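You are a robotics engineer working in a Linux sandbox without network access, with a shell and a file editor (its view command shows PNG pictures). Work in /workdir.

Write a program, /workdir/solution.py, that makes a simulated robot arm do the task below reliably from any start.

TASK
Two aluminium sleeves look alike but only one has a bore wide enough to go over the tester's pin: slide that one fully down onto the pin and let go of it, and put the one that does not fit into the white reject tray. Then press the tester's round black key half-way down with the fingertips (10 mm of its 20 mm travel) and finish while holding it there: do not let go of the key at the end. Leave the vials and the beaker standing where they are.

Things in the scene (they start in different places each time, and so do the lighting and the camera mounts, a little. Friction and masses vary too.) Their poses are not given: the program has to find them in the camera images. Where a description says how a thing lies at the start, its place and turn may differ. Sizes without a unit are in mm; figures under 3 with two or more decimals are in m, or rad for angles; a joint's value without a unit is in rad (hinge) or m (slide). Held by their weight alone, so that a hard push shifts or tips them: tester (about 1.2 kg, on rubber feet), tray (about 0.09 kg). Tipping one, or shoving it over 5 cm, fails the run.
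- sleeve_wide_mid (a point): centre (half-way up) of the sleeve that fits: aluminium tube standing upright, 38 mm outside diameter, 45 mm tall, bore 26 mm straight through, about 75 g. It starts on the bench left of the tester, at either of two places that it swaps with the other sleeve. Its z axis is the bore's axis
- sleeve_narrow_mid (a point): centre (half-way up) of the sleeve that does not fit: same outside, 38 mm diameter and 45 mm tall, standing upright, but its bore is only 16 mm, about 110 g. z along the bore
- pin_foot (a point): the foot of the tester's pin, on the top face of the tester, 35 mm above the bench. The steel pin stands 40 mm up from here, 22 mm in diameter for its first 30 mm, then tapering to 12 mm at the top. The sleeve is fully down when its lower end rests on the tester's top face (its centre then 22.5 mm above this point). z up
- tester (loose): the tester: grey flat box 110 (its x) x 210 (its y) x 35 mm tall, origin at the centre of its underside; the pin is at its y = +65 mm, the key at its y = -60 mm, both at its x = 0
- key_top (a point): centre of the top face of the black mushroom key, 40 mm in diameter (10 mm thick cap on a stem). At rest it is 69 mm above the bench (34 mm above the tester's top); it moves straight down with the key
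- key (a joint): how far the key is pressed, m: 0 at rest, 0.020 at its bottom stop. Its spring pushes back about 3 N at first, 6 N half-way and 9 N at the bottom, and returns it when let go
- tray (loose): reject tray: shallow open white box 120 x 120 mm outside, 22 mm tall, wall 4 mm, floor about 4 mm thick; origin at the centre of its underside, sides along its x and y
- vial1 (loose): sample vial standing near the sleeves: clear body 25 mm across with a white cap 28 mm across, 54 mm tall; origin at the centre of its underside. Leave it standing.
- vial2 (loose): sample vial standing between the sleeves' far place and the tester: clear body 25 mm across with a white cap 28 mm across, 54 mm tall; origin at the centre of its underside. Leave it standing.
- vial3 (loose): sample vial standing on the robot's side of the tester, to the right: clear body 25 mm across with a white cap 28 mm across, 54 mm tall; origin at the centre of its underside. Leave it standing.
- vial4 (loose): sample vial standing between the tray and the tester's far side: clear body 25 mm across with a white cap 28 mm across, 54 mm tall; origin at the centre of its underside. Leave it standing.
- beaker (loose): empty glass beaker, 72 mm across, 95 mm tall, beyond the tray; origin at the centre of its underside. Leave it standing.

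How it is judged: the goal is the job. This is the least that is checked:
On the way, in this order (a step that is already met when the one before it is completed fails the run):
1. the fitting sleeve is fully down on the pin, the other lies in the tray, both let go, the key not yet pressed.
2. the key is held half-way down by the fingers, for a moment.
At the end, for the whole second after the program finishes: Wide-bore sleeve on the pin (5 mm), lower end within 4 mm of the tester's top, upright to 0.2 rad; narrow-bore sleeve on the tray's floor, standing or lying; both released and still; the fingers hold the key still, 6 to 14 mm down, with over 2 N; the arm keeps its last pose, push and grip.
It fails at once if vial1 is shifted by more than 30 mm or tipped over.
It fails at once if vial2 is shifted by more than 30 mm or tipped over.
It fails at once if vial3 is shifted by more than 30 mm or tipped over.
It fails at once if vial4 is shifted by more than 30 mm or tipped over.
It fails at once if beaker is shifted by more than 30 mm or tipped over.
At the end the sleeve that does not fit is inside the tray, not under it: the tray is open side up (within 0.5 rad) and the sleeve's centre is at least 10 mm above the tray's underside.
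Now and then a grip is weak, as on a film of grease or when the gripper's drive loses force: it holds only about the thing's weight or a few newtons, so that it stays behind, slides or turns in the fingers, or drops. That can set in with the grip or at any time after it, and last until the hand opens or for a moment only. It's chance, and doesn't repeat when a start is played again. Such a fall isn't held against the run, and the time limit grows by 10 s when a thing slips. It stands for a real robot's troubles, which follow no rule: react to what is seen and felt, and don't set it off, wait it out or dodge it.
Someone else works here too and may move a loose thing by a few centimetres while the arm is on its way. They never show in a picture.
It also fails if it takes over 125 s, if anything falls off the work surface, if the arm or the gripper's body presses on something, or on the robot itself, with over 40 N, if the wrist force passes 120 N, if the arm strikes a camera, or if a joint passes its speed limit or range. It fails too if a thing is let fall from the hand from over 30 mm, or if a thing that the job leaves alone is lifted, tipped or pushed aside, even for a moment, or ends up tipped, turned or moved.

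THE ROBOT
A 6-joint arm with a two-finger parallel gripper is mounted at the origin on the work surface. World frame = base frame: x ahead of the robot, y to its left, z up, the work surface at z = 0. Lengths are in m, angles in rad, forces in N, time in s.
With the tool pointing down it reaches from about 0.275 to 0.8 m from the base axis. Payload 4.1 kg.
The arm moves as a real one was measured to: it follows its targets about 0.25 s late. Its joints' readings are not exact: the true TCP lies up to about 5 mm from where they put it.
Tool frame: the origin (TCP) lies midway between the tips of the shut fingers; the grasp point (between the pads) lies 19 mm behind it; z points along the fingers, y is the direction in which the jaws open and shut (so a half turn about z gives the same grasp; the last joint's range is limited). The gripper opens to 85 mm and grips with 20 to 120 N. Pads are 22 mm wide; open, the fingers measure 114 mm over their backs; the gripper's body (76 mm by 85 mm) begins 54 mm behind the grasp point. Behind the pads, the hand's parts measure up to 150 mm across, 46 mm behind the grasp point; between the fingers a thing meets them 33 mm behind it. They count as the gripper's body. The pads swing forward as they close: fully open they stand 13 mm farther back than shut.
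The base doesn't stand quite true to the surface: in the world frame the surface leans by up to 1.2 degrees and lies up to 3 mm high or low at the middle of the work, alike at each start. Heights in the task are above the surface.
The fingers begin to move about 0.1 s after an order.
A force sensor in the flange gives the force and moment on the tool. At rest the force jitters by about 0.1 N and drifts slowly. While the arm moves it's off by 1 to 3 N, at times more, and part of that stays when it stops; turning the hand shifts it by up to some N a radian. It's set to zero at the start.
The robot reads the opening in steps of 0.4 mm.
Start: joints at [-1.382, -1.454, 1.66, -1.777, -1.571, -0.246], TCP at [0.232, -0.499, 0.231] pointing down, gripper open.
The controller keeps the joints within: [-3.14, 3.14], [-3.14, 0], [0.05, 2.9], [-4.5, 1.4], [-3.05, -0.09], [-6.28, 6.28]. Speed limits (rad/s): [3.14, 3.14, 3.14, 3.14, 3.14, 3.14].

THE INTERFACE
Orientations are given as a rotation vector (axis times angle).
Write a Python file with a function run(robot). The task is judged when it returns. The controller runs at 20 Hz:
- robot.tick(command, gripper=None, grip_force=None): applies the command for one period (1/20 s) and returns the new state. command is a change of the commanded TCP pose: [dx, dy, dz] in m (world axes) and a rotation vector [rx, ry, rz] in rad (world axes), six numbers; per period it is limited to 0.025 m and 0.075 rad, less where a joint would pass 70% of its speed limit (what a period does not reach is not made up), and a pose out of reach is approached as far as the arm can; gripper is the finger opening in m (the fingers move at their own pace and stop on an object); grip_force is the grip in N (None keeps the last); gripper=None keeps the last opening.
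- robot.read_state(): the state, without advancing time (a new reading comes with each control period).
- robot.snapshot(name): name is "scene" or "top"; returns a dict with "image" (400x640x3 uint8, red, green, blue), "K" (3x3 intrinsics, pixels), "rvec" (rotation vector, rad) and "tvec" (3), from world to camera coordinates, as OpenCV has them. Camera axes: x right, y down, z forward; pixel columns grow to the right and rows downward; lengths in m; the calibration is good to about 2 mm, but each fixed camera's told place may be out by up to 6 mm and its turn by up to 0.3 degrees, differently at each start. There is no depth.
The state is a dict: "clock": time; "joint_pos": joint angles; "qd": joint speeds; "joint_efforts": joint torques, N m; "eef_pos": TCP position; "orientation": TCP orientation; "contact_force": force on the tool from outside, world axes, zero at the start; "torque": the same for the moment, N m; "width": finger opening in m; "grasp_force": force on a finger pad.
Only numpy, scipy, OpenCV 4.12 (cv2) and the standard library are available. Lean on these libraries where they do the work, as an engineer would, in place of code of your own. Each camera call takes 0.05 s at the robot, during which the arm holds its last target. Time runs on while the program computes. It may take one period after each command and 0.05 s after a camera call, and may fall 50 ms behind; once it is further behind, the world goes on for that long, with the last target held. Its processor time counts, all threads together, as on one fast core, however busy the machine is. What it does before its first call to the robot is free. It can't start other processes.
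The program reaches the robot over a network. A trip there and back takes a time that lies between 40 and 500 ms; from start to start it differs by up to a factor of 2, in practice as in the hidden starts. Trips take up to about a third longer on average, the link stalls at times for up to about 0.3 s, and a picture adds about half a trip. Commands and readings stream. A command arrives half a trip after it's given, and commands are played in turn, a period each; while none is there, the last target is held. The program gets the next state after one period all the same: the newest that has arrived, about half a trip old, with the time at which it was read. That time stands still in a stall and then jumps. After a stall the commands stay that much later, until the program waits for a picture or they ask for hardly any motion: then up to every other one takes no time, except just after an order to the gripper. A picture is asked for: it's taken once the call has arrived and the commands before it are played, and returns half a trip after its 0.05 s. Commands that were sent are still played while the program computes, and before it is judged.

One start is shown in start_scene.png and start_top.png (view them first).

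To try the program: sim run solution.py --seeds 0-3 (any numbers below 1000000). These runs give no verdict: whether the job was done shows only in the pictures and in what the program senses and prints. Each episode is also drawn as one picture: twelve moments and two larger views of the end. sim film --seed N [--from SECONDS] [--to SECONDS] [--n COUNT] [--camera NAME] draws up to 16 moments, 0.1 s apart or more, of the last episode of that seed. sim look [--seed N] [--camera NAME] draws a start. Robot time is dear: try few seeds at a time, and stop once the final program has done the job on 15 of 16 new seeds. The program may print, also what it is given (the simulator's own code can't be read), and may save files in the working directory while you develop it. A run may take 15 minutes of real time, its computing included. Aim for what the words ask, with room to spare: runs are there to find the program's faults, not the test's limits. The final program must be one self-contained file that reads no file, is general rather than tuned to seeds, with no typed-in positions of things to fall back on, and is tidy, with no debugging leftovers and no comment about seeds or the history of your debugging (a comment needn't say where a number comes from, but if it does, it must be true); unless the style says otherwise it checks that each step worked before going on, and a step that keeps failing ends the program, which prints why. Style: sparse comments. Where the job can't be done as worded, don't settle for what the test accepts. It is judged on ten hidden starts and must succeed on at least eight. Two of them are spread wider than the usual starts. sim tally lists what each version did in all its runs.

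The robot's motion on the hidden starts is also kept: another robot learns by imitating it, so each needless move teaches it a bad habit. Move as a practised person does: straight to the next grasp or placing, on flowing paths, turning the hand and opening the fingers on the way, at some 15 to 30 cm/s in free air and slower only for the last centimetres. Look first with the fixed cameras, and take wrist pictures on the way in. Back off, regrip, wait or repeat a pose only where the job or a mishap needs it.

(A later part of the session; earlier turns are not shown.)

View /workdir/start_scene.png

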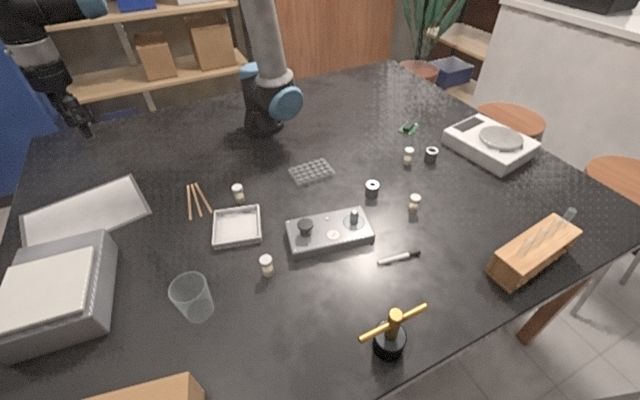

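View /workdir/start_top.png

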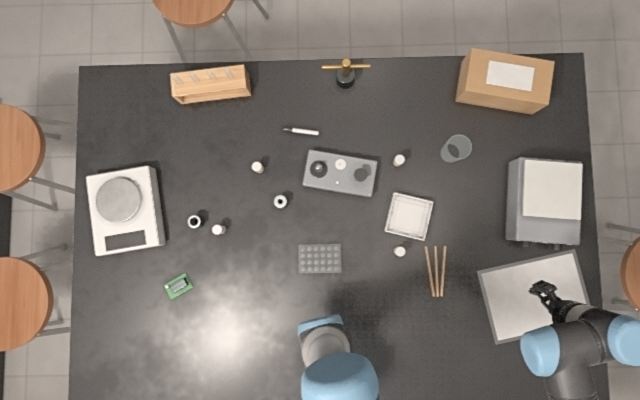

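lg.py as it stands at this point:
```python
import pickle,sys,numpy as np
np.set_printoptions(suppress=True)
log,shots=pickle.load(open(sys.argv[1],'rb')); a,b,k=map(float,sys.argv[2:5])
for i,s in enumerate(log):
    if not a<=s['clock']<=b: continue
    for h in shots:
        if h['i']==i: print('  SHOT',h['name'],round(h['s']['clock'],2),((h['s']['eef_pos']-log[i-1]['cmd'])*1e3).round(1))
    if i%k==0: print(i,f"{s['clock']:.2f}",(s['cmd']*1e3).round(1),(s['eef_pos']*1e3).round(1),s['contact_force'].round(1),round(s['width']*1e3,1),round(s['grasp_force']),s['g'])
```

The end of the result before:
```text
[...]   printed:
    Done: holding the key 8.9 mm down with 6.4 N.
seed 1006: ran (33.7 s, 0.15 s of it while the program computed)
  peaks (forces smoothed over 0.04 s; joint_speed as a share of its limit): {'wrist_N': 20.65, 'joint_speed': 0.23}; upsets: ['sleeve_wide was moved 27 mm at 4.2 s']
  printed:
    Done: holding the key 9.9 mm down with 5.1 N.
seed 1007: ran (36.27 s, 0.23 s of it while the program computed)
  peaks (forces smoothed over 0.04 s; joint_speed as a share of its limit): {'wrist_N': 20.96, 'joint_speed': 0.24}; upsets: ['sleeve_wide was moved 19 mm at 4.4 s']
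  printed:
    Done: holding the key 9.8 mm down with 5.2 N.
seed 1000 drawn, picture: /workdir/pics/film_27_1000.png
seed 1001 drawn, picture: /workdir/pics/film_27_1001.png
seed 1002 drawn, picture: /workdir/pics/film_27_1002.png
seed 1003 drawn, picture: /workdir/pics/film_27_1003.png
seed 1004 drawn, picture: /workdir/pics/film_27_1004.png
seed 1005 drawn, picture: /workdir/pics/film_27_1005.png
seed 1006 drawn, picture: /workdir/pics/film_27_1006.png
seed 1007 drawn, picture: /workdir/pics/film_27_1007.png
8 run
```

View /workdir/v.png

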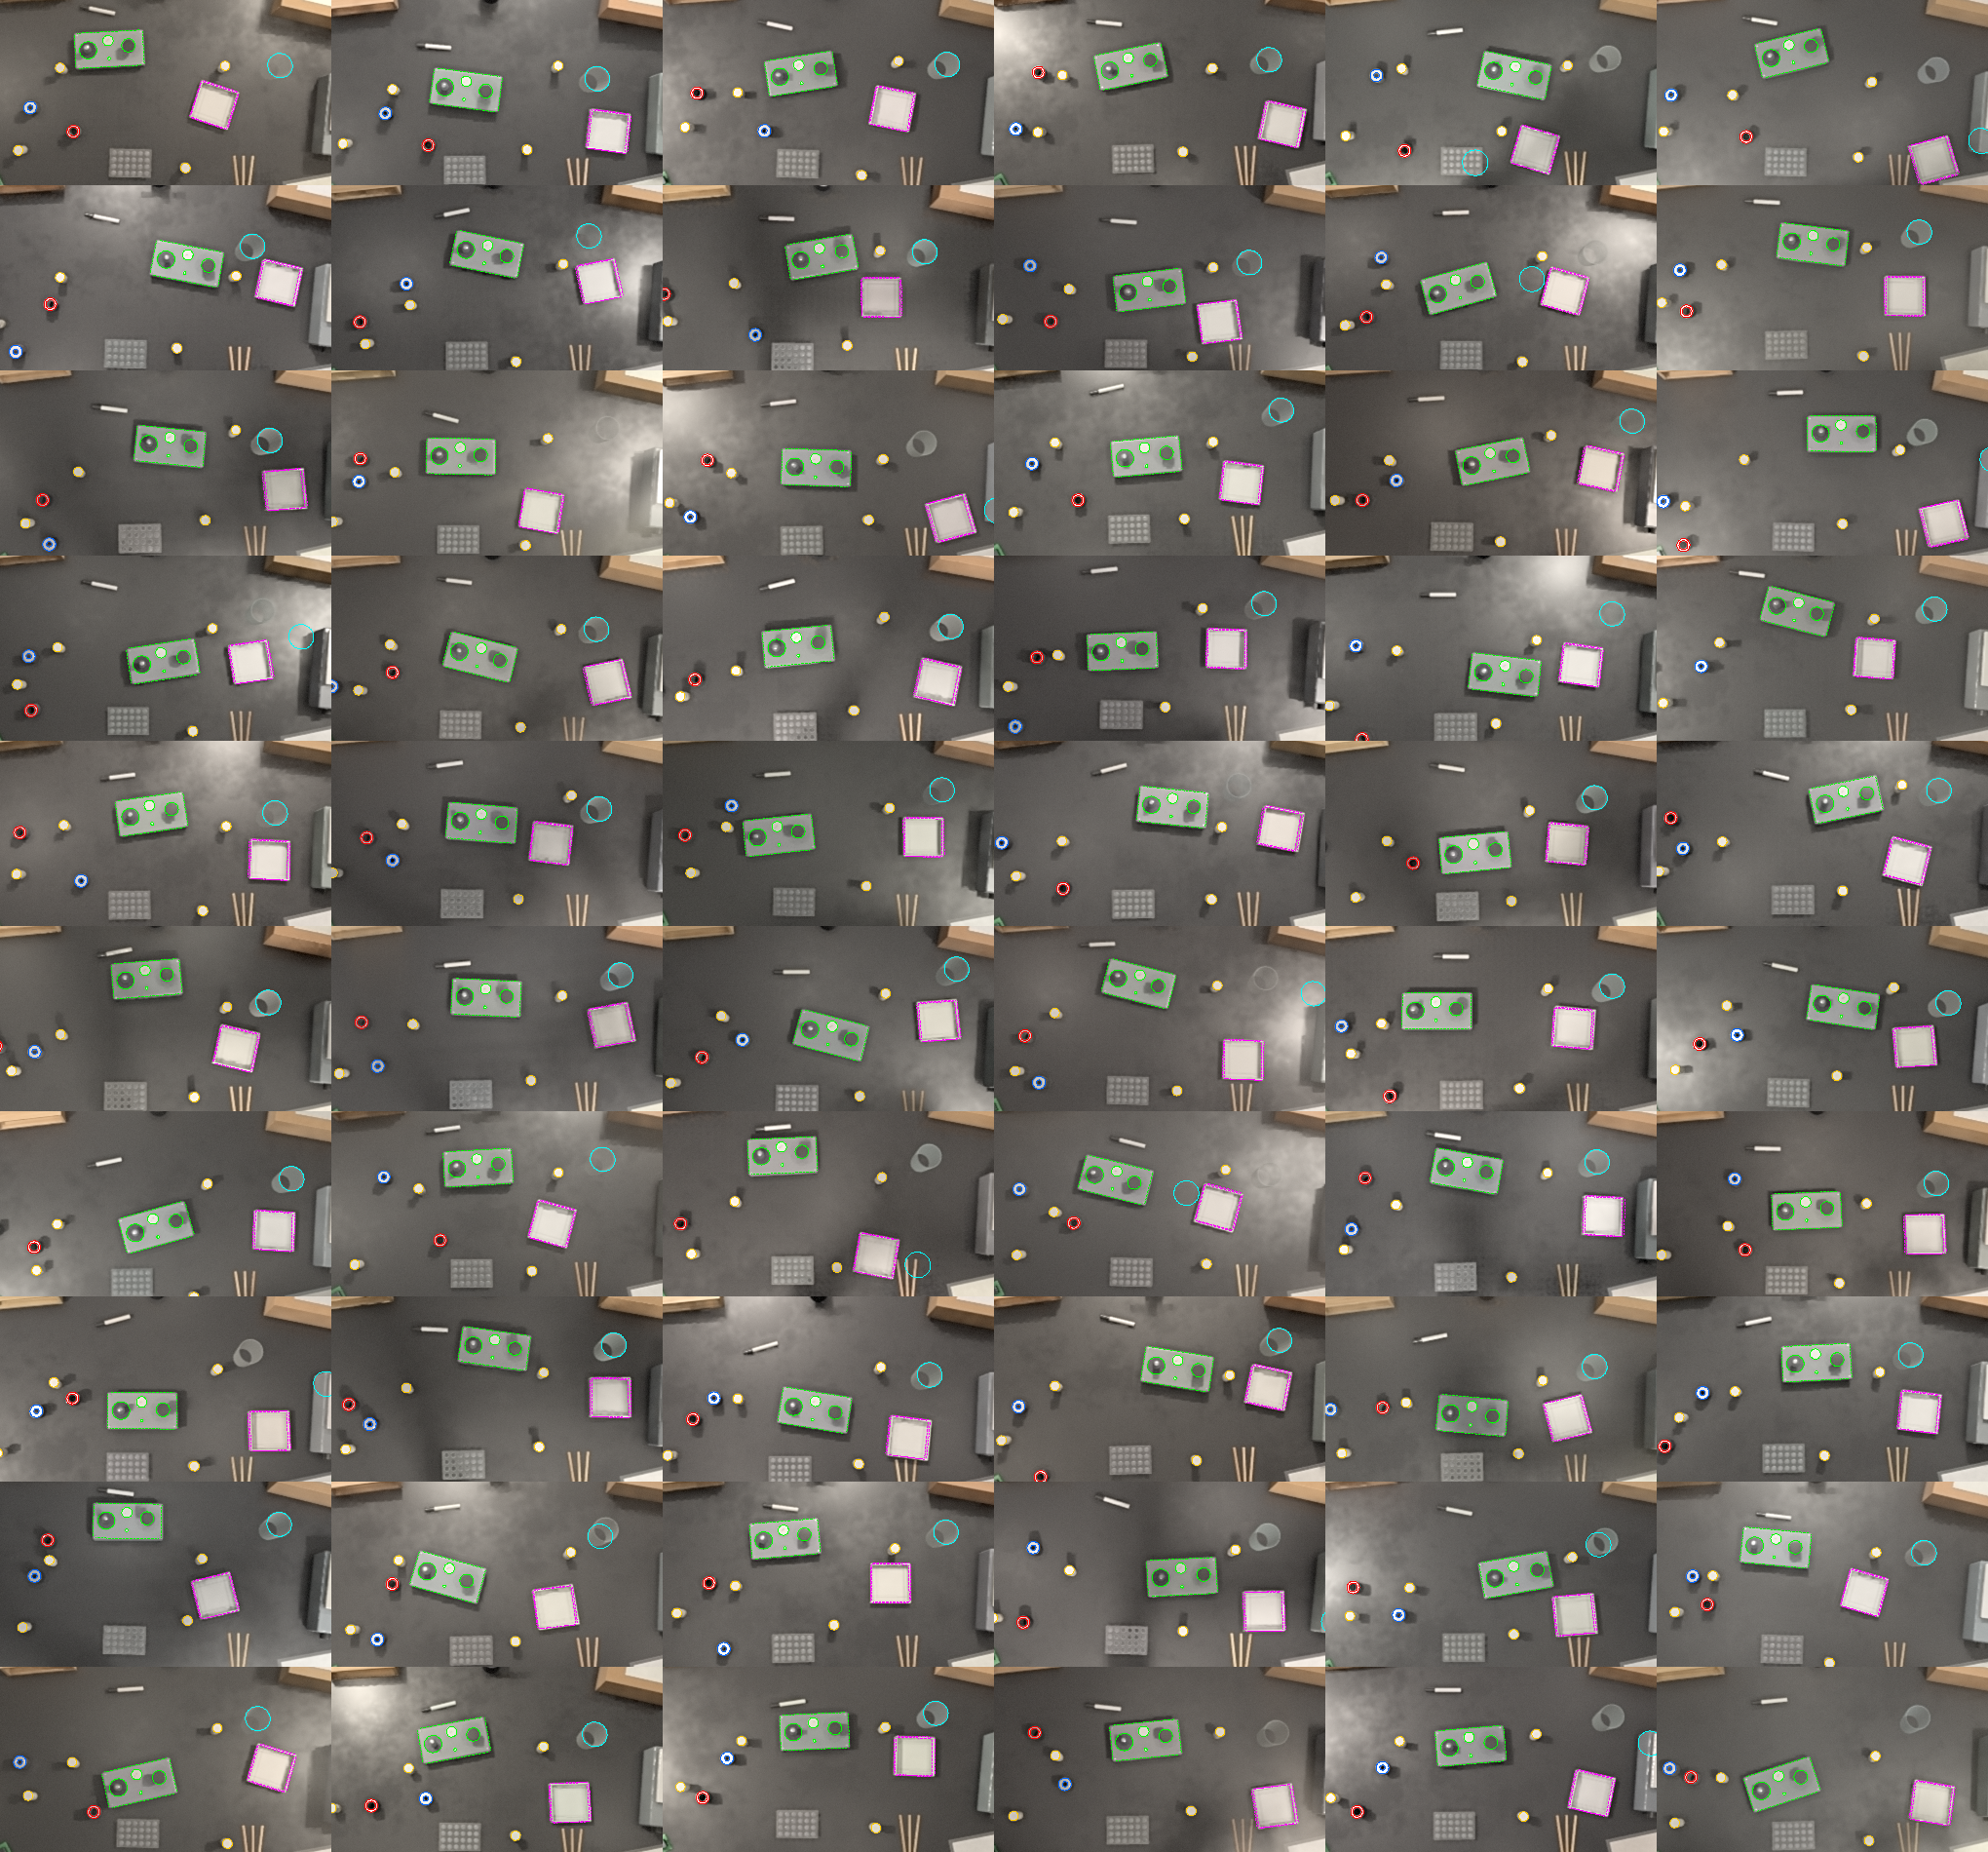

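```bash
cd /workdir; cat > ends.py <<'E'
import cv2,numpy as np,sys
t=[cv2.imread(f)[760:1100,680:1120] for f in sys.argv[1:]]
cv2.imwrite('v.png',np.vstack([np.hstack(t[i:i+4]) for i in range(0,len(t),4)]))
E
python3 ends.py pics/film_27_100*.png; cat solution.py devtail.py > dev.py; sim run dev.py --seeds 1001; f=$(ls r/*.pkl | tail -1); python3 lg.py $f 0 100 2 | awk '{f=$0; n=split(f,a,/[][]/); split(a[6],b," "); if (b[3]>6 || b[1]^2+b[2]^2>25 || /SHOT/) print}'
```

View /workdir/v.png

```text
seed 1001: ran (38.16 s, 0.26 s of it while the program computed)
  peaks (forces smoothed over 0.04 s; joint_speed as a share of its limit): {'wrist_N': 21.23, 'joint_speed': 0.23}; upsets: ['sleeve_wide was moved 31 mm at 5.7 s']
  printed:
    Weak grip; gripping again.
    Done: holding the key 8.8 mm down with 5.1 N.
    log r/015.pkl
seed 1001 drawn, picture: /workdir/pics/film_28_1001.png
1 run
  SHOT scene 0.57 [-340.3 -406.7  168.7]
  SHOT top 1.38 [-340.3 -406.7  168.7]
  SHOT scene 6.11 [-0.5 -1.6  0.3]
  SHOT top 8.56 [0.3 0.1 0.5]
100 8.62 [510.2 266.2  16.1] [510.4 266.3  16.6] [-1.6 -1.1  7.3] 37.9 25 None
102 8.72 [510.2 266.2  17. ] [510.4 266.3  16.6] [-1.5 -1.   7. ] 37.9 25 None
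104 8.80 [510.2 266.2  21.9] [510.4 266.3  16.6] [-1.7 -0.7  7.4] 37.9 25 None
106 8.91 [510.2 266.2  33.7] [510.4 266.3  16.6] [-1.8 -0.9  7.2] 37.9 25 None
108 9.02 [510.2 266.2  51.3] [510.4 266.3  16.6] [-1.7 -0.8  7.1] 37.9 25 None
110 9.11 [510.2 266.2  71.1] [510.4 266.3  16.6] [-1.7 -0.9  7.4] 37.9 25 None
112 9.22 [510.1 266.   91. ] [510.4 266.3  16.6] [-1.4 -1.1  7.5] 37.9 25 None
114 9.28 [509.9 262.7 108.6] [510.4 266.3  16.6] [-0.5 -0.5  6.1] 37.9 25 None
  SHOT scene 12.51 [ 0.2  2.1 -0.1]
214 15.17 [ 460.8 -300.7   24.3] [ 460.9 -300.9   24.2] [-0.9  1.7  7.6] 37.9 26 0.054
216 15.28 [ 460.8 -300.7   24.3] [ 461.  -301.    24.1] [-1.5  2.  11.2] 37.9 26 0.054
  SHOT top 16.13 [ 0.   0.  -0.1]
  SHOT scene 20.52 [-0.2 -1.9 -0. ]
  SHOT top 22.94 [0.1 0.1 0.2]
  SHOT scene 27.67 [ 0.2  1.5 -0.1]
474 31.57 [546.6  29.6  52.1] [546.9  29.5  52.1] [-1.7 -2.2  7.6] 36.0 26 None
476 31.66 [546.6  29.6  52.1] [546.9  29.5  52. ] [-2.4 -1.3 10.2] 36.0 26 0.054
478 31.77 [546.6  29.6  52.1] [547.   29.5  52. ] [-3.7 -1.2 13.5] 36.0 27 0.054
480 31.83 [546.6  29.6  52.1] [547.1  29.5  52. ] [-3.8 -0.9 14.8] 36.0 27 None
482 31.98 [546.6  29.6  52.1] [547.2  29.4  51.9] [-4.3 -0.6 17.9] 36.0 27 None
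484 32.07 [546.6  29.6  52.9] [547.4  29.4  51.9] [-5.1 -0.4 20.2] 36.0 28 None
486 32.17 [546.6  29.6  57.8] [547.4  29.4  51.9] [-2.5 -0.6 14.6] 36.0 27 None
  SHOT scene 33.98 [-0.5  2.9 -0.1]
```

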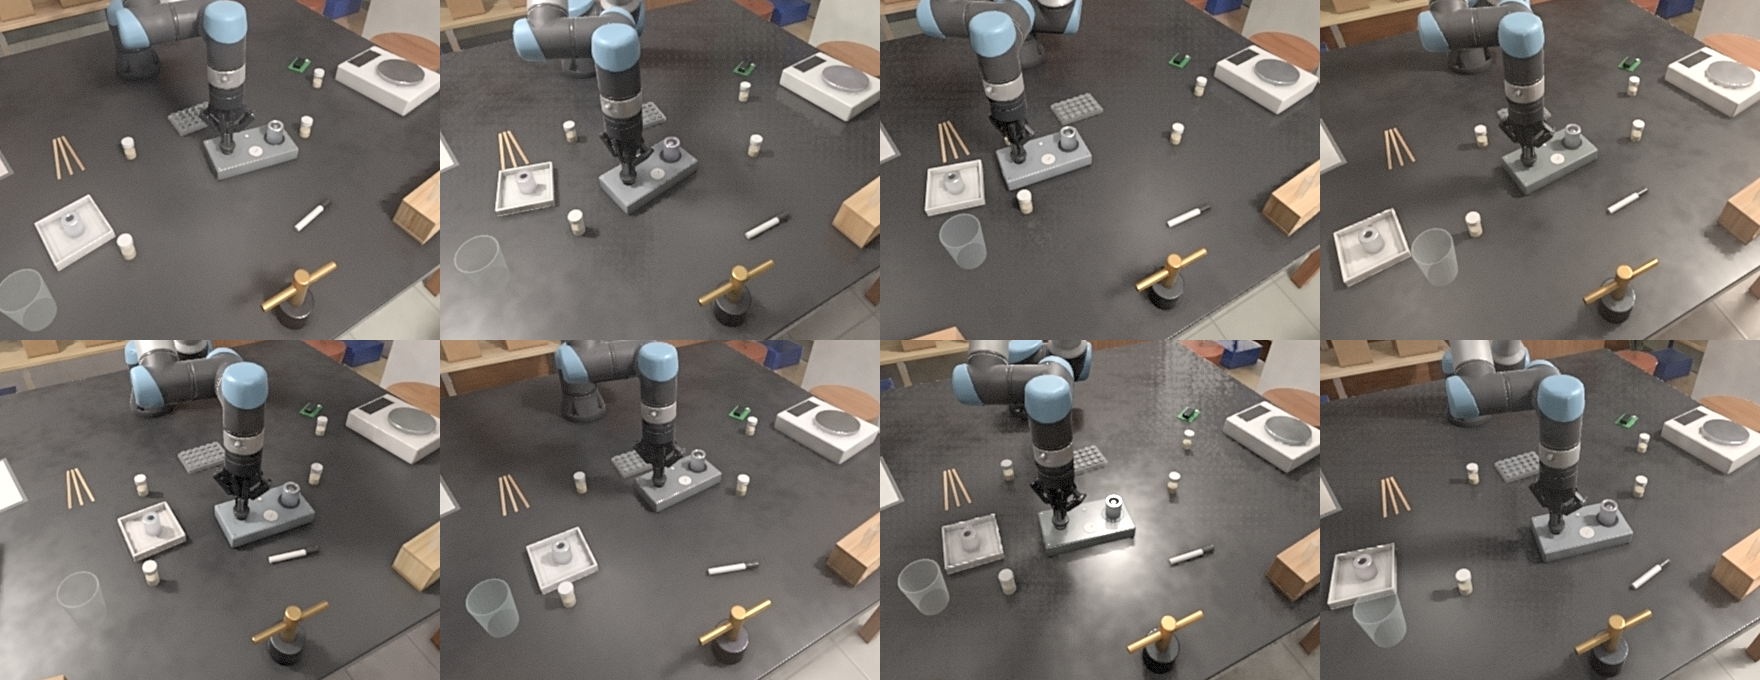

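```bash
cd /workdir; python3 lg.py r/015.pkl 22.5 25.3 2; sed -n '205,700p' solution.py; awk 'length>120' solution.py | wc -l
```

```text
  SHOT top 22.94 [0.1 0.1 0.2]
320 23.02 [576.4 422.2  15. ] [576.5 422.3  15.2] [0.2 0.5 1. ] 36.4 9 None
322 23.12 [576.4 422.2  15. ] [576.5 422.3  15.2] [0.1 0.4 1.1] 36.4 9 None
324 23.22 [576.4 422.2  15. ] [576.5 422.3  15.2] [0.2 0.1 1.2] 36.4 9 0.054
326 23.32 [576.4 422.2  15. ] [576.5 422.3  15.2] [0.5 0.4 1. ] 36.4 9 0.054
328 23.41 [576.4 422.2  15. ] [576.5 422.3  15.2] [-0.   0.2  1.2] 36.4 9 0.054
330 23.51 [576.4 422.2  15. ] [576.5 422.3  15.2] [0.1 0.3 1.5] 36.4 9 0.0
332 23.61 [576.4 422.2  15. ] [576.5 422.3  15.2] [-0.1  0.3  1. ] 36.4 9 0.0
334 23.70 [576.4 422.2  15. ] [576.5 422.3  15.2] [-0.   0.1  1. ] 36.4 9 0.0
336 23.80 [576.4 422.2  15. ] [576.5 422.3  15.2] [-0.5  0.2  1.4] 36.4 9 0.0
338 23.90 [576.4 422.2  15. ] [576.4 422.2  15.1] [-0.  -0.1 -0. ] 49.6 0 0.0
340 24.02 [576.4 422.2  15. ] [576.4 422.2  15. ] [-0.3 -0.2  0.2] 53.8 0 None
342 24.10 [576.4 422.2  15. ] [576.4 422.2  15. ] [-0.  -0.1  0. ] 53.8 0 None
344 24.22 [576.4 422.2  15. ] [576.4 422.2  15. ] [-0.3 -0.2  0. ] 38.3 0 None
346 24.30 [576.4 422.2  15. ] [576.4 422.2  15.1] [-0.1  0.  -0. ] 36.0 25 None
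348 24.42 [576.4 422.2  15.2] [576.4 422.2  15.1] [-0.2 -0.   0.9] 36.0 25 None
350 24.52 [576.4 422.2  17.6] [576.4 422.2  15.1] [ 0.2 -0.2  1.1] 36.0 25 None
352 24.61 [576.4 422.2  25.8] [576.4 422.2  15.1] [-0.1 -0.2  1.2] 36.0 25 None
354 24.71 [576.4 422.2  40.9] [576.4 422.2  15.1] [ 0.  -0.1  0.8] 36.0 25 None
356 24.81 [576.4 422.2  60. ] [576.4 422.2  15.1] [-0.1 -0.1  1.1] 36.0 25 None
358 24.92 [576.4 422.2  80. ] [576.4 422.2  15.1] [-0.2 -0.   0.9] 36.0 25 None
360 25.01 [576.3 421.1  99.2] [576.4 422.2  15.1] [0.4 0.  0.6] 36.0 25 None
362 25.09 [575.8 414.2 114.3] [576.3 422.2  15.2] [ 0.2 -0.4 -0.9] 36.0 25 None
364 25.20 [574.5 397.7 122.7] [576.2 422.2  16.8] [-0.2 -0.8 -1.7] 36.0 25 None

    def outlines(self, centre):
        """Points on the edges of large bright things near a place."""
        grid, plan = self.plan(centre, 0.14, 0.045, 0.0025)
        plan -= np.median(plan)
        edge = cv2.Canny(np.uint8(np.clip(plan * 100 + 100, 0, 255)), 60, 120)
        edge[cv2.dilate(plan, np.ones((5, 5))) < 0.3] = 0
        _, labels, stats, _ = cv2.connectedComponentsWithStats(edge)
        long = np.hypot(stats[:, 2], stats[:, 3]) * 0.0025 > 0.08
        points = grid[long[labels] & (labels > 0)][::2]
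        return points[np.hypot(*(points[:, :2] - centre[:2]).T) > 0.026]


class Thing:
    """Kept as the pixel where it was last seen, so that it follows the cameras' calibration."""

    def __init__(self, name, model, least_score, view, fit):
        self.name, self.model, self.least_score = name, model, least_score
        if fit[1] < least_score:
            raise Failure(f"cannot see the {name}")
        self.place(view, fit[0])

    def place(self, view, pose, floor=0.0, lying=False):
        point = above(pose, floor + self.model[0, 2])
        self.camera, self.pixel, self.z = view.camera, view.camera.project(point), point[2]
        self.yaw, self.floor, self.lying = pose[2], floor, lying

    @property
    def pose(self):
        return np.array([*self.camera.locate(self.pixel, self.z)[:2], self.yaw])

    def point(self, local):
        return self.pose[:2] + turn(self.yaw)[:2, :2] @ local

    def covers(self, p, margin=0.0):
        local = (p[..., :2] - self.pose[:2]) @ turn(self.yaw)[:2, :2]
        return np.all(np.abs(local) < np.abs(self.model[:, :2]).max(0) + margin, axis=-1)

    def columns(self):
        """Upright cylinders (x, y, radius, top) that enclose it."""
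        if self.model is TESTER:
            parts = [((x, y), 0.012, TESTER_TOP) for x in np.linspace(-0.045, 0.045, 6)
                     for y in np.linspace(-0.095, 0.095, 12)]
            parts += [(PIN, 0.019, TESTER_TOP + 0.045), (KEY, 0.02, KEY_TOP)]
        elif self.model is TRAY:
            parts = [(p, 0.004, 0.022) for p in TRAY[:len(TRAY) // 2:3, :2]]
        else:
            parts = [((0, 0), 0.029 if self.lying else np.abs(self.model[:, 0]).max(), self.model[0, 2])]
        pose, R = self.pose, turn(self.yaw)[:2, :2]
        return [(*(pose[:2] + R @ p), radius, bench(pose) + self.floor + top) for p, radius, top in parts]


class Scene:
    """Where things are, with both cameras calibrated against each other and against the arm."""

    def __init__(self, robot):
        self.robot, self.cameras, self.pairs, self.caps = robot, {}, [], []
        side = self.look("scene")
        top = self.first_top = self.look("top")
        fit = top.find(TESTER, BENCH_MIDDLE, (0.28, 0.3), np.arange(-1.2, 1.21, 0.08), 2)[0]
        self.tester = Thing("tester", TESTER, 0.4, top, fit)
        self.tray = Thing("tray", TRAY, 0.22, top, top.find_tray(BENCH_MIDDLE - (0, 0.26), (0.26, 0.3), self.tester))
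        self.empty_tray = self.tray_floor(top)
        self.wide = Thing("wide sleeve", WIDE, 0.42, top, top.find(WIDE, BENCH_MIDDLE, BENCH_HALF)[0])
        self.things = [self.tester, self.tray, self.wide]
        fits = [f for f in top.find(NARROW, BENCH_MIDDLE, BENCH_HALF) if apart(f[0], self.wide.pose) > 0.03]
        self.narrow = Thing("narrow sleeve", NARROW, 0.5, top, fits[0])
        self.things.append(self.narrow)
        fits = [f for f in top.find(VIAL, BENCH_MIDDLE, BENCH_HALF, count=10) if self.is_free(f[0], None)]
        self.things += [Thing("vial", VIAL, 0.55, top, f) for f in fits[:4] if f[1] > 0.55]
        fits = top.find(BEAKER, self.tray.pose + (0.08, 0, 0), (0.12, 0.19), count=12)
        fits = [f for f in fits if self.is_free(f[0], None, 0.025)]
        self.things += [Thing("beaker", BEAKER, 0.15, top, f) for f in fits[:1] if f[1] > 0.15]
        for thing, marks in ((self.wide, [(0, 0)]), (self.narrow, [(0, 0)]), (self.tester, [PIN, KEY])):
            pose, score = side.find(thing.model, thing.pose, 0.02, [thing.yaw], 1)[0]
            for mark in marks if score > thing.least_score else []:
                seen = [*(pose[:2] + turn(pose[2])[:2, :2] @ mark), thing.z]
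                self.pairs.append((top.camera.project(np.array([*thing.point(mark), thing.z])),
                                   side.camera.project(np.array(seen)), thing.z))
        self.calibrate()

    def look(self, name):
        shot = self.robot.snapshot(name)
        return View(self.cameras.setdefault(name, Camera(shot)), shot["image"])

    def calibrate(self):
        top, side = self.cameras["top"], self.cameras["scene"]
        spread = np.repeat([0.0025, 0.004], 3)

        def residuals(x):
            top.correct(x[:6] * spread)
            side.correct(x[6:] * spread)
            return np.concatenate([x]
                                  + [(side.project(top.locate(a, z)) - b) / 0.4 for a, b, z in self.pairs]
                                  + [(top.project(p) - pixel) / 0.4 for p, pixel in self.caps])

        residuals(optimize.least_squares(residuals, np.zeros(12), loss="soft_l1", f_scale=2.0, xtol=1e-4, ftol=1e-4).x)

    def sight_arm(self):
        """With the arm at rest, tie the cameras to it."""
        view = self.look("top")
        points = wrist_cap(self.robot.read_state())
        pixel = view.find_cap(points)
        if pixel is not None:
            self.caps.append((points.mean(0), pixel))
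            self.calibrate()
        return view

    def is_free(self, p, but, margin=0.006):
        return not any(t.covers(p, margin) for t in self.things if t is not but)

    def track(self, thing, view):
        """Follow a thing that may have been moved a little. False if it is not seen."""
        old = thing.pose
        if thing in (self.tester, self.tray):
            fits = view.find(thing.model, old, 0.07, old[2] + np.arange(-0.48, 0.5, 0.06), 2)
        else:
            fits = [view.refine(thing.model, old, thing.floor)]
            if fits[0][1] < 0.6:
                fits = view.find(thing.model, old, 0.06, floor=thing.floor)
                fits = [f for f in fits if apart(f[0], old) < 0.005 or self.is_free(f[0], thing)]
        if not fits or fits[0][1] < thing.least_score:
            return False
        pose = fits[0][0]
        tolerance = 0.008 if thing.model is VIAL else 0.004
        if apart(pose, old) > tolerance or (thing is self.tester and abs(pose[2] - old[2]) > 0.03):
            thing.place(view, pose, thing.floor)
        return True

    def check(self, thing):
        """Look again at a thing, and at a sleeve's neighbours. Returns a view that shows it, or None."""
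        for name in ("scene", "top"):
            view = self.look(name)
            if self.track(thing, view):
                for other in self.things if thing in (self.wide, self.narrow) else []:
                    if other is not thing and other.model is not BEAKER and apart(other.pose, thing.pose) < 0.14:
                        self.track(other, view)
                return view
        return None

    def tray_floor(self, top):
        grid = np.mgrid[-20:21, -20:21, 0:1][..., 0].transpose(1, 2, 0) * 0.0025
        plan = np.log(top.sample(grid @ turn(self.tray.yaw).T + above(self.tray.pose, 0.015)))
        return plan - np.median(plan)

    def tray_is_filled(self, top):
        change = np.abs(self.tray_floor(top) - self.empty_tray)
        return cv2.blur(change, (13, 13))[6:-6, 6:-6].max() > 0.1

    def is_on_pin(self, view):
        pin = self.tester.point(PIN)
        pose, score = view.refine(WIDE, [*pin, 0], TESTER_TOP)
        return score > 0.35 and apart(pose, pin) < 0.006

    def is_other(self, p, sleeve):
        return any(apart(p, t.pose) < 0.022 for t in self.things if t not in (sleeve, self.tester, self.tray))

    def find_standing(self, sleeve, top, side):
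        """Look all over the bench; the second view tells how high the sleeve stands."""
        for pose, score in top.find(sleeve.model, BENCH_MIDDLE, BENCH_HALF, count=5):
            if score < 0.72 or self.is_other(pose, sleeve):
                continue
            pixel = top.camera.project(above(pose, 0.045))
            floors = np.arange(0, 0.075, 0.002)
            poses = [[*top.camera.locate(pixel, bench(pose) + f + 0.045)[:2], 0] for f in floors]
            scores = [side.edges(sleeve.model, p, f)[3].mean() for p, f in zip(poses, floors)]
            best = int(np.argmax(scores))
            if scores[best] > 0.35:
                best = best if floors[best] > 0.007 else 0
                sleeve.place(top, poses[best], floors[best])
                return True
        return False

    def find_lying(self, sleeve, top):
        """Look where the picture differs from the first one; the highlight runs along the axis."""
        step = 0.003
        grid, plan = top.plan(BENCH_MIDDLE, (0.34, 0.54), 0.022, step)
        change = cv2.blur(np.abs(plan - self.first_top.plan(BENCH_MIDDLE, (0.34, 0.54), 0.022, step)[1]), (11, 11))
        change[self.tray.covers(grid)] = 0
        fits = []
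        for _ in range(8):
            _, peak, _, (j, i) = cv2.minMaxLoc(change)
            cv2.circle(change, (j, i), int(0.035 / step), 0, -1)
            floor = TESTER_TOP if self.tester.covers(grid[i, j]) else 0.0
            if peak > 0.12:
                pose, score = top.find(LYING, grid[i, j], 0.025, np.arange(0, np.pi, 0.15), 1, floor)[0]
                patch = top.plan(pose, 0.012, floor + 0.033, 0.001)[1]
                slope = np.reshape(np.gradient(patch), (2, -1))
                spread, axes = np.linalg.eigh(slope @ slope.T)
                if spread[1] > 3 * spread[0] and not self.is_other(pose, sleeve):
                    pose[2] = np.arctan2(axes[1, 0], axes[0, 0])
                    centre, score = top.find(LYING, pose, 0.008, [pose[2]], 1, floor)[0]
                    fits.append((score, [*centre[:2], pose[2]], floor))
        if not fits or max(fits)[0] < 0.3:
            return False
        sleeve.place(top, *max(fits)[1:], lying=True)
        return True

    def best_hand(self, hands, p, opening, ignore, present):
        """Of some orientations at the grasp point p, one that has room and turns little, and its room."""
        y = opening / 2
        balls = [(x, s * (y + 0.007), z, 0.008) for s in (-1, 1) for x in (-0.005, 0.005) for z in (0.01, -0.005, -0.02)]
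        balls += [(0, s * b, z, 0.017) for s in (-1, 1) for b, z in ((y + 0.012, -0.04), (0.058, -0.053))]
        balls = np.array(balls + [(0, 0, z, 0.044) for z in (-0.08, -0.12, -0.16, -0.2)])
        centres = p + np.einsum("hij,bj->hbi", hands.as_matrix(), balls[:, :3])[:, :, None]

        def room(columns):
            c = np.reshape(columns, (-1, 4))
            across = np.linalg.norm(centres[..., :2] - c[:, :2], axis=-1) - c[:, 2]
            over = centres[..., 2] - c[:, 3]
            gap = np.where(over > 0, np.hypot(np.maximum(across, 0), over), across) - balls[:, 3:]
            return gap.min((1, 2), initial=0.02)

        known = room([c for t in self.things if t not in ignore for c in t.columns()])
        other = room([(q[0], q[1], 0, bench(q) + 0.07) for q in self.first_top.outlines(p)
                      if not any(t.covers(q, 0.02) for t in (self.tester, self.tray))])
        merit = 0.6 * np.minimum(other, 0.015) - 0.002 * (hands * present.inv()).magnitude()
        wrist = np.hypot(*(p - hands.apply([0, 0, 0.245]))[:, :2].T)
        known[(wrist < 0.27) | (wrist > 0.81)] = -1
        best = int((known + merit).argmax())
        return hands[best], known[best]


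def hand(yaw, lean=0.0):
    """Tool pointing down, its x along `yaw`, its body leaning that way by `lean`."""
    yaw, lean = np.broadcast_arrays(yaw, lean)
    return Rotation.from_euler("ZYX", np.stack([yaw, lean, np.full(yaw.shape, np.pi)], -1))


class Arm:
    def __init__(self, robot):
        self.robot, self.state = robot, robot.read_state()
        self.p, self.R = np.array(self.state["eef_pos"]), Rotation.from_rotvec(self.state["orientation"])
        self.home = self.p, self.R
        self.holding = False

    @property
    def yaw(self):
        x = self.R.apply([1, 0, 0])
        return np.arctan2(x[1], x[0])

    def force(self):
        return np.array(self.robot.read_state()["contact_force"])

    def tick(self, p=None, R=None, opening=None):
        p, R = self.p if p is None else p, self.R if R is None else R
        self.state = self.robot.tick(np.r_[p - self.p, (R * self.R.inv()).as_rotvec()], opening, GRIP)
        self.p, self.R = np.array(p), R
        if self.holding and self.state["width"] < HELD_MIN:
            raise Lost

    def hold(self, seconds, opening=None):
        for _ in range(round(seconds / DT)):
            self.tick(opening=opening)

    def wait_for(self, condition, opening=None):
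        for _ in range(40):
            self.tick(opening=opening)
            if condition(self.state):
                return

    def settle(self):
        self.wait_for(lambda state: np.linalg.norm(state["eef_pos"] - self.p) < 0.001)

    def path(self, legs, blend):
        """Poses, one a period, along legs (point, speed[, orientation]) with rounded corners."""
        times, knots, R = [0.0], [np.r_[self.p, self.R.as_quat()]], self.R
        for p, speed, *rest in legs:
            goal = rest[0] if rest else R
            q = goal.as_quat() * np.sign(goal.as_quat() @ knots[-1][3:])
            times.append(times[-1] + max(np.linalg.norm(p - knots[-1][:3]) / speed, (goal * R.inv()).magnitude(), 1e-3))
            knots.append(np.r_[p, q])
            R = goal
        window = np.hanning(round(blend / DT) + 2)[1:-1]
        t = np.arange(2 - len(window), np.ceil(times[-1] / DT) + len(window)) * DT
        rows = np.transpose([np.convolve(np.interp(t, times, k), window / window.sum(), "valid")
                             for k in np.transpose(knots)])
        return [(row[:3], Rotation.from_quat(row[3:])) for row in rows]

    def move(self, *legs, opening=None, blend=0.5):
        """Follow the legs; the fingers go to `opening` once the first leg is done."""
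        poses = self.path(legs, blend)
        first = np.linalg.norm(legs[0][0] - self.p) / legs[0][1] + blend / 2 if len(legs) > 1 else 0
        for i, (p, R) in enumerate(poses):
            self.tick(p, R, opening if i * DT >= first else None)

    def travel(self, goal, R, height, opening=None):
        """Rise clear of things and go to the goal, keeping away from the base."""
        legs, start = [], self.p
        if start[2] < bench(start) + height - 0.02:
            start = above(start, height)
            legs.append((start, NEAR + 0.05))
        line = goal - start
        share = -(start[:2] @ line[:2]) / max(line[:2] @ line[:2], 1e-9)
        nearest = start + share * line
        if 0.1 < share < 0.9 and np.hypot(*nearest[:2]) < 0.34:
            nearest[:2] *= 0.34 / np.hypot(*nearest[:2])
            legs.append((nearest, FAST, Rotation.from_rotvec((R * self.R.inv()).as_rotvec() * share) * self.R))
        self.move(*legs, (goal, FAST, R), opening=opening)

    def lower(self, goal, stages, yielding=False):
        """Go down through (height over the goal, speed) stages, then creep until the load is carried.
        Returns the height over the goal at which that was felt, or 0."""
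        rest, shift = self.force(), np.zeros(3)
        stages = [*stages, (0.0002, 0.012), (-0.008, CREEP)]
        for p, R in self.path([(goal + height * UP, speed) for height, speed in stages], 0.25):
            self.tick(p + shift, R)
            force, height = self.state["contact_force"] - rest, self.state["eef_pos"][2] - goal[2]
            sideways = np.hypot(*force[:2])
            if force[2] > (3.0 if height < 0.005 else 8.0) + min(sideways, 10.0):
                rise = goal[2] + height - self.p[2]
                for step in np.diff(np.linspace(0, rise, int(abs(rise) / 0.02) + 2)):
                    self.tick(self.p + step * UP)
                return height
            if yielding and sideways > 2.5:
                shift[:2] += force[:2] / sideways * min(sideways - 2.5, 8.0) * 0.0003 * DT
        return 0.0

    def confirm_grip(self):
        for _ in range(TRIES):
            self.wait_for(lambda state: state["width"] < HELD_MAX)
            if self.state["grasp_force"] < 0.6 * GRIP:
                self.hold(0.15)
            if not HELD_MIN < self.state["width"] < HELD_MAX:
                raise Lost
            if self.state["grasp_force"] > 0.6 * GRIP:
                self.holding = True
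                return
            print("Weak grip; gripping again.")
            self.hold(0.3, RELEASE)
            self.wait_for(lambda state: state["width"] > HELD_MAX, 0.0)
        raise Failure("the grip stays weak")

    def let_go(self):
        self.holding = False
        self.hold(0.2, RELEASE)


class Job:
    def __init__(self, robot):
        self.scene = Scene(robot)
        self.arm = Arm(robot)
        self.wide_start = self.scene.wide.pose
        self.over_key = False

    def choose_hand(self, p, opening, ignore, hands=None):
        if hands is None:
            hands = hand(self.arm.yaw + np.linspace(-np.pi / 2, np.pi / 2, 37))
        R, room = self.scene.best_hand(hands, p, opening, ignore, self.arm.R)
        if room < -0.005:
            raise Failure(f"no room or reach for the hand at {np.round(p, 3)}")
        return R

    def see(self, thing):
        view = self.scene.check(thing)
        if view is None:
            raise Failure(f"cannot see the {thing.name}")
        return view

    def close_on(self, goal, R):
        self.arm.move((goal + 0.065 * UP, NEAR, R), (goal + 0.02 * UP, NEAR), (goal, 0.06), blend=0.35)
        self.arm.hold(0.1)
        self.arm.hold(0.35, 0.0)

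    def pick(self, sleeve, just_found):
        """Grip a sleeve from above. Returns where the middle of its underside is, in the tool frame."""
        arm, scene = self.arm, self.scene
        hang = 0.006 if sleeve.lying else 0.015
        opening = OPEN if scene.caps else OPEN_WIDE
        hands = hand(sleeve.yaw + np.array([0, np.pi])) if sleeve.lying else None

        def plan():
            goal = above(sleeve.pose, sleeve.floor + hang)
            return goal, self.choose_hand(goal + PAD * UP, opening, [sleeve], hands)

        goal, R = plan()
        arm.travel(above(goal, HOVER + sleeve.floor), R, HOVER, opening)
        if not sleeve.lying:
            if scene.check(sleeve) is None and not just_found:
                raise Lost
            goal, R = plan()
        self.close_on(goal, R)
        scene.sight_arm()
        arm.confirm_grip()
        return np.array([R.apply([1, 0, 0])[:2] @ (sleeve.pose[:2] - goal[:2]), 0, hang])

    def stand_up(self, sleeve):
        """Grip the lying sleeve with the hand leaning one way, and set it down leaning the other way."""
        arm, scene = self.arm, self.scene
        lean, centre = np.pi / 4, np.array([0, 0, -0.01])
        p = above(sleeve.pose, sleeve.floor + 0.019)
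        hands = hand(sleeve.yaw + np.array([0, 0, np.pi, np.pi]), [lean, -lean, lean, -lean])
        R = self.choose_hand(p + 0.006 * UP, OPEN, [sleeve], hands)
        hands = hand(R.as_euler("ZYX")[0] + np.linspace(-1.6, 1.6, 17), -R.as_euler("ZYX")[1])
        spots = [above(q, 0.0225) for q in ([self.wide_start] if sleeve.floor else [p, self.wide_start])]
        spot = max(spots, key=lambda q: scene.best_hand(hands, q + 0.006 * UP, RELEASE, [sleeve], R)[1])
        upright = self.choose_hand(spot + 0.006 * UP, RELEASE, [sleeve], hands)
        arm.travel(above(p - R.apply(centre), HOVER + sleeve.floor), R, HOVER, OPEN)
        self.close_on(p - R.apply(centre), R)
        arm.confirm_grip()
        self.set_down(sleeve, spot, upright, centre)

    def set_down(self, sleeve, spot, R, offset):
        """Stand the sleeve on the bench, with the tool-frame point `offset` at the spot."""
        goal = spot - R.apply(offset)
        self.arm.travel(above(goal, CARRY), R, CARRY)
        self.arm.settle()
        self.arm.lower(goal + 0.003 * UP, [(0.03, 0.1), (0.004, SLOW)])
        self.arm.let_go()
        self.arm.hold(0.2)
        sleeve.place(self.scene.first_top, [*spot[:2], 0])

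    def reject(self, just_found):
        arm, scene = self.arm, self.scene
        hang = self.pick(scene.narrow, just_found)[2] + (0.003 if scene.narrow.lying else 0)
        R = self.choose_hand(above(scene.tray.pose, TRAY_FLOOR + hang + PAD), RELEASE, [scene.narrow])
        arm.travel(above(scene.tray.pose, CARRY), R, CARRY)
        self.see(scene.tray)
        arm.lower(above(scene.tray.pose, TRAY_FLOOR + hang), [(0.045, NEAR), (0.018, 0.08), (0.003, SLOW)])
        arm.let_go()
        scene.track(scene.wide, scene.sight_arm())
        return True

    def fit(self, just_found):
        arm, scene, wide = self.arm, self.scene, self.scene.wide
        if wide.lying:
            self.stand_up(wide)
            just_found = False
        offset = self.pick(wide, just_found)
        picked_with = arm.R
        grasp_point = above(scene.tester.point(PIN), TESTER_TOP + offset[2] + PAD)
        R = self.choose_hand(grasp_point, RELEASE, [wide, scene.tester])

        def seat():
            return above(scene.tester.point(PIN), TESTER_TOP) - R.apply(offset)

        arm.travel(above(seat(), CARRY), R, CARRY)
        self.see(scene.tester)
        if apart(arm.p, seat()) > 0.004:
            arm.move((above(seat(), CARRY), NEAR), blend=0.3)
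        stages = [(PIN_LENGTH + 0.006, 0.1), (PIN_LENGTH - 0.012, 0.018), (0.003, SLOW)]
        if arm.lower(seat(), stages, yielding=True) > PIN_LENGTH - 0.012:
            print("The sleeve missed the pin; putting it down to grip it afresh.")
            arm.move((above(arm.p, CARRY), NEAR))
            arm.settle()
            scene.sight_arm()
            self.set_down(wide, above(wide.pose, wide.floor), picked_with, offset)
            return False
        arm.let_go()
        arm.hold(0.2)
        if not (scene.is_on_pin(self.go_over_key()) or scene.is_on_pin(scene.look("top"))):
            raise Lost
        return True

    def recover(self, sleeve):
        """Find a lost sleeve again. True if it came to rest where it belongs."""
        arm, scene = self.arm, self.scene
        arm.holding = self.over_key = False
        print(f"Lost the {sleeve.name}; looking for it.")
        arm.move((np.array([*arm.p[:2], max(arm.p[2], bench(arm.p) + HOVER)]), NEAR), opening=OPEN, blend=0.3)
        side = scene.look("scene")
        pose, score = side.find(sleeve.model, sleeve.pose, 0.012, count=1, floor=sleeve.floor)[0]
        if score > 0.65 and not scene.is_other(pose, sleeve):
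            sleeve.place(side, pose, sleeve.floor)
            return False
        top = scene.look("top")
        if not scene.find_standing(sleeve, top, side):
            arm.travel(*arm.home, HOVER)
            side, top = scene.look("scene"), scene.look("top")
            for thing in scene.things:
                if thing is not sleeve:
                    scene.track(thing, top)
            if sleeve is scene.narrow and scene.tray_is_filled(top):
                return True
            if not (scene.find_standing(sleeve, top, side) or scene.find_lying(sleeve, top)):
                raise Failure(f"cannot find the {sleeve.name}")
        if sleeve is scene.narrow:
            return scene.tray.covers(sleeve.pose, -0.015) and sleeve.floor < 0.015
        return scene.is_on_pin(top) and not sleeve.lying and abs(sleeve.floor - TESTER_TOP) < 0.007

    def deliver(self, sleeve, step):
        just_found = False
        for _ in range(TRIES):
            try:
                if step(just_found):
                    break
            except Lost:
                just_found = True
                if self.recover(sleeve):
                    break
        else:
            raise Failure(f"could not deliver the {sleeve.name}")
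        self.scene.things.remove(sleeve)

    def go_over_key(self):
        self.arm.travel(above(self.scene.tester.point(KEY), HOVER), self.arm.R, HOVER, 0.0)
1
```

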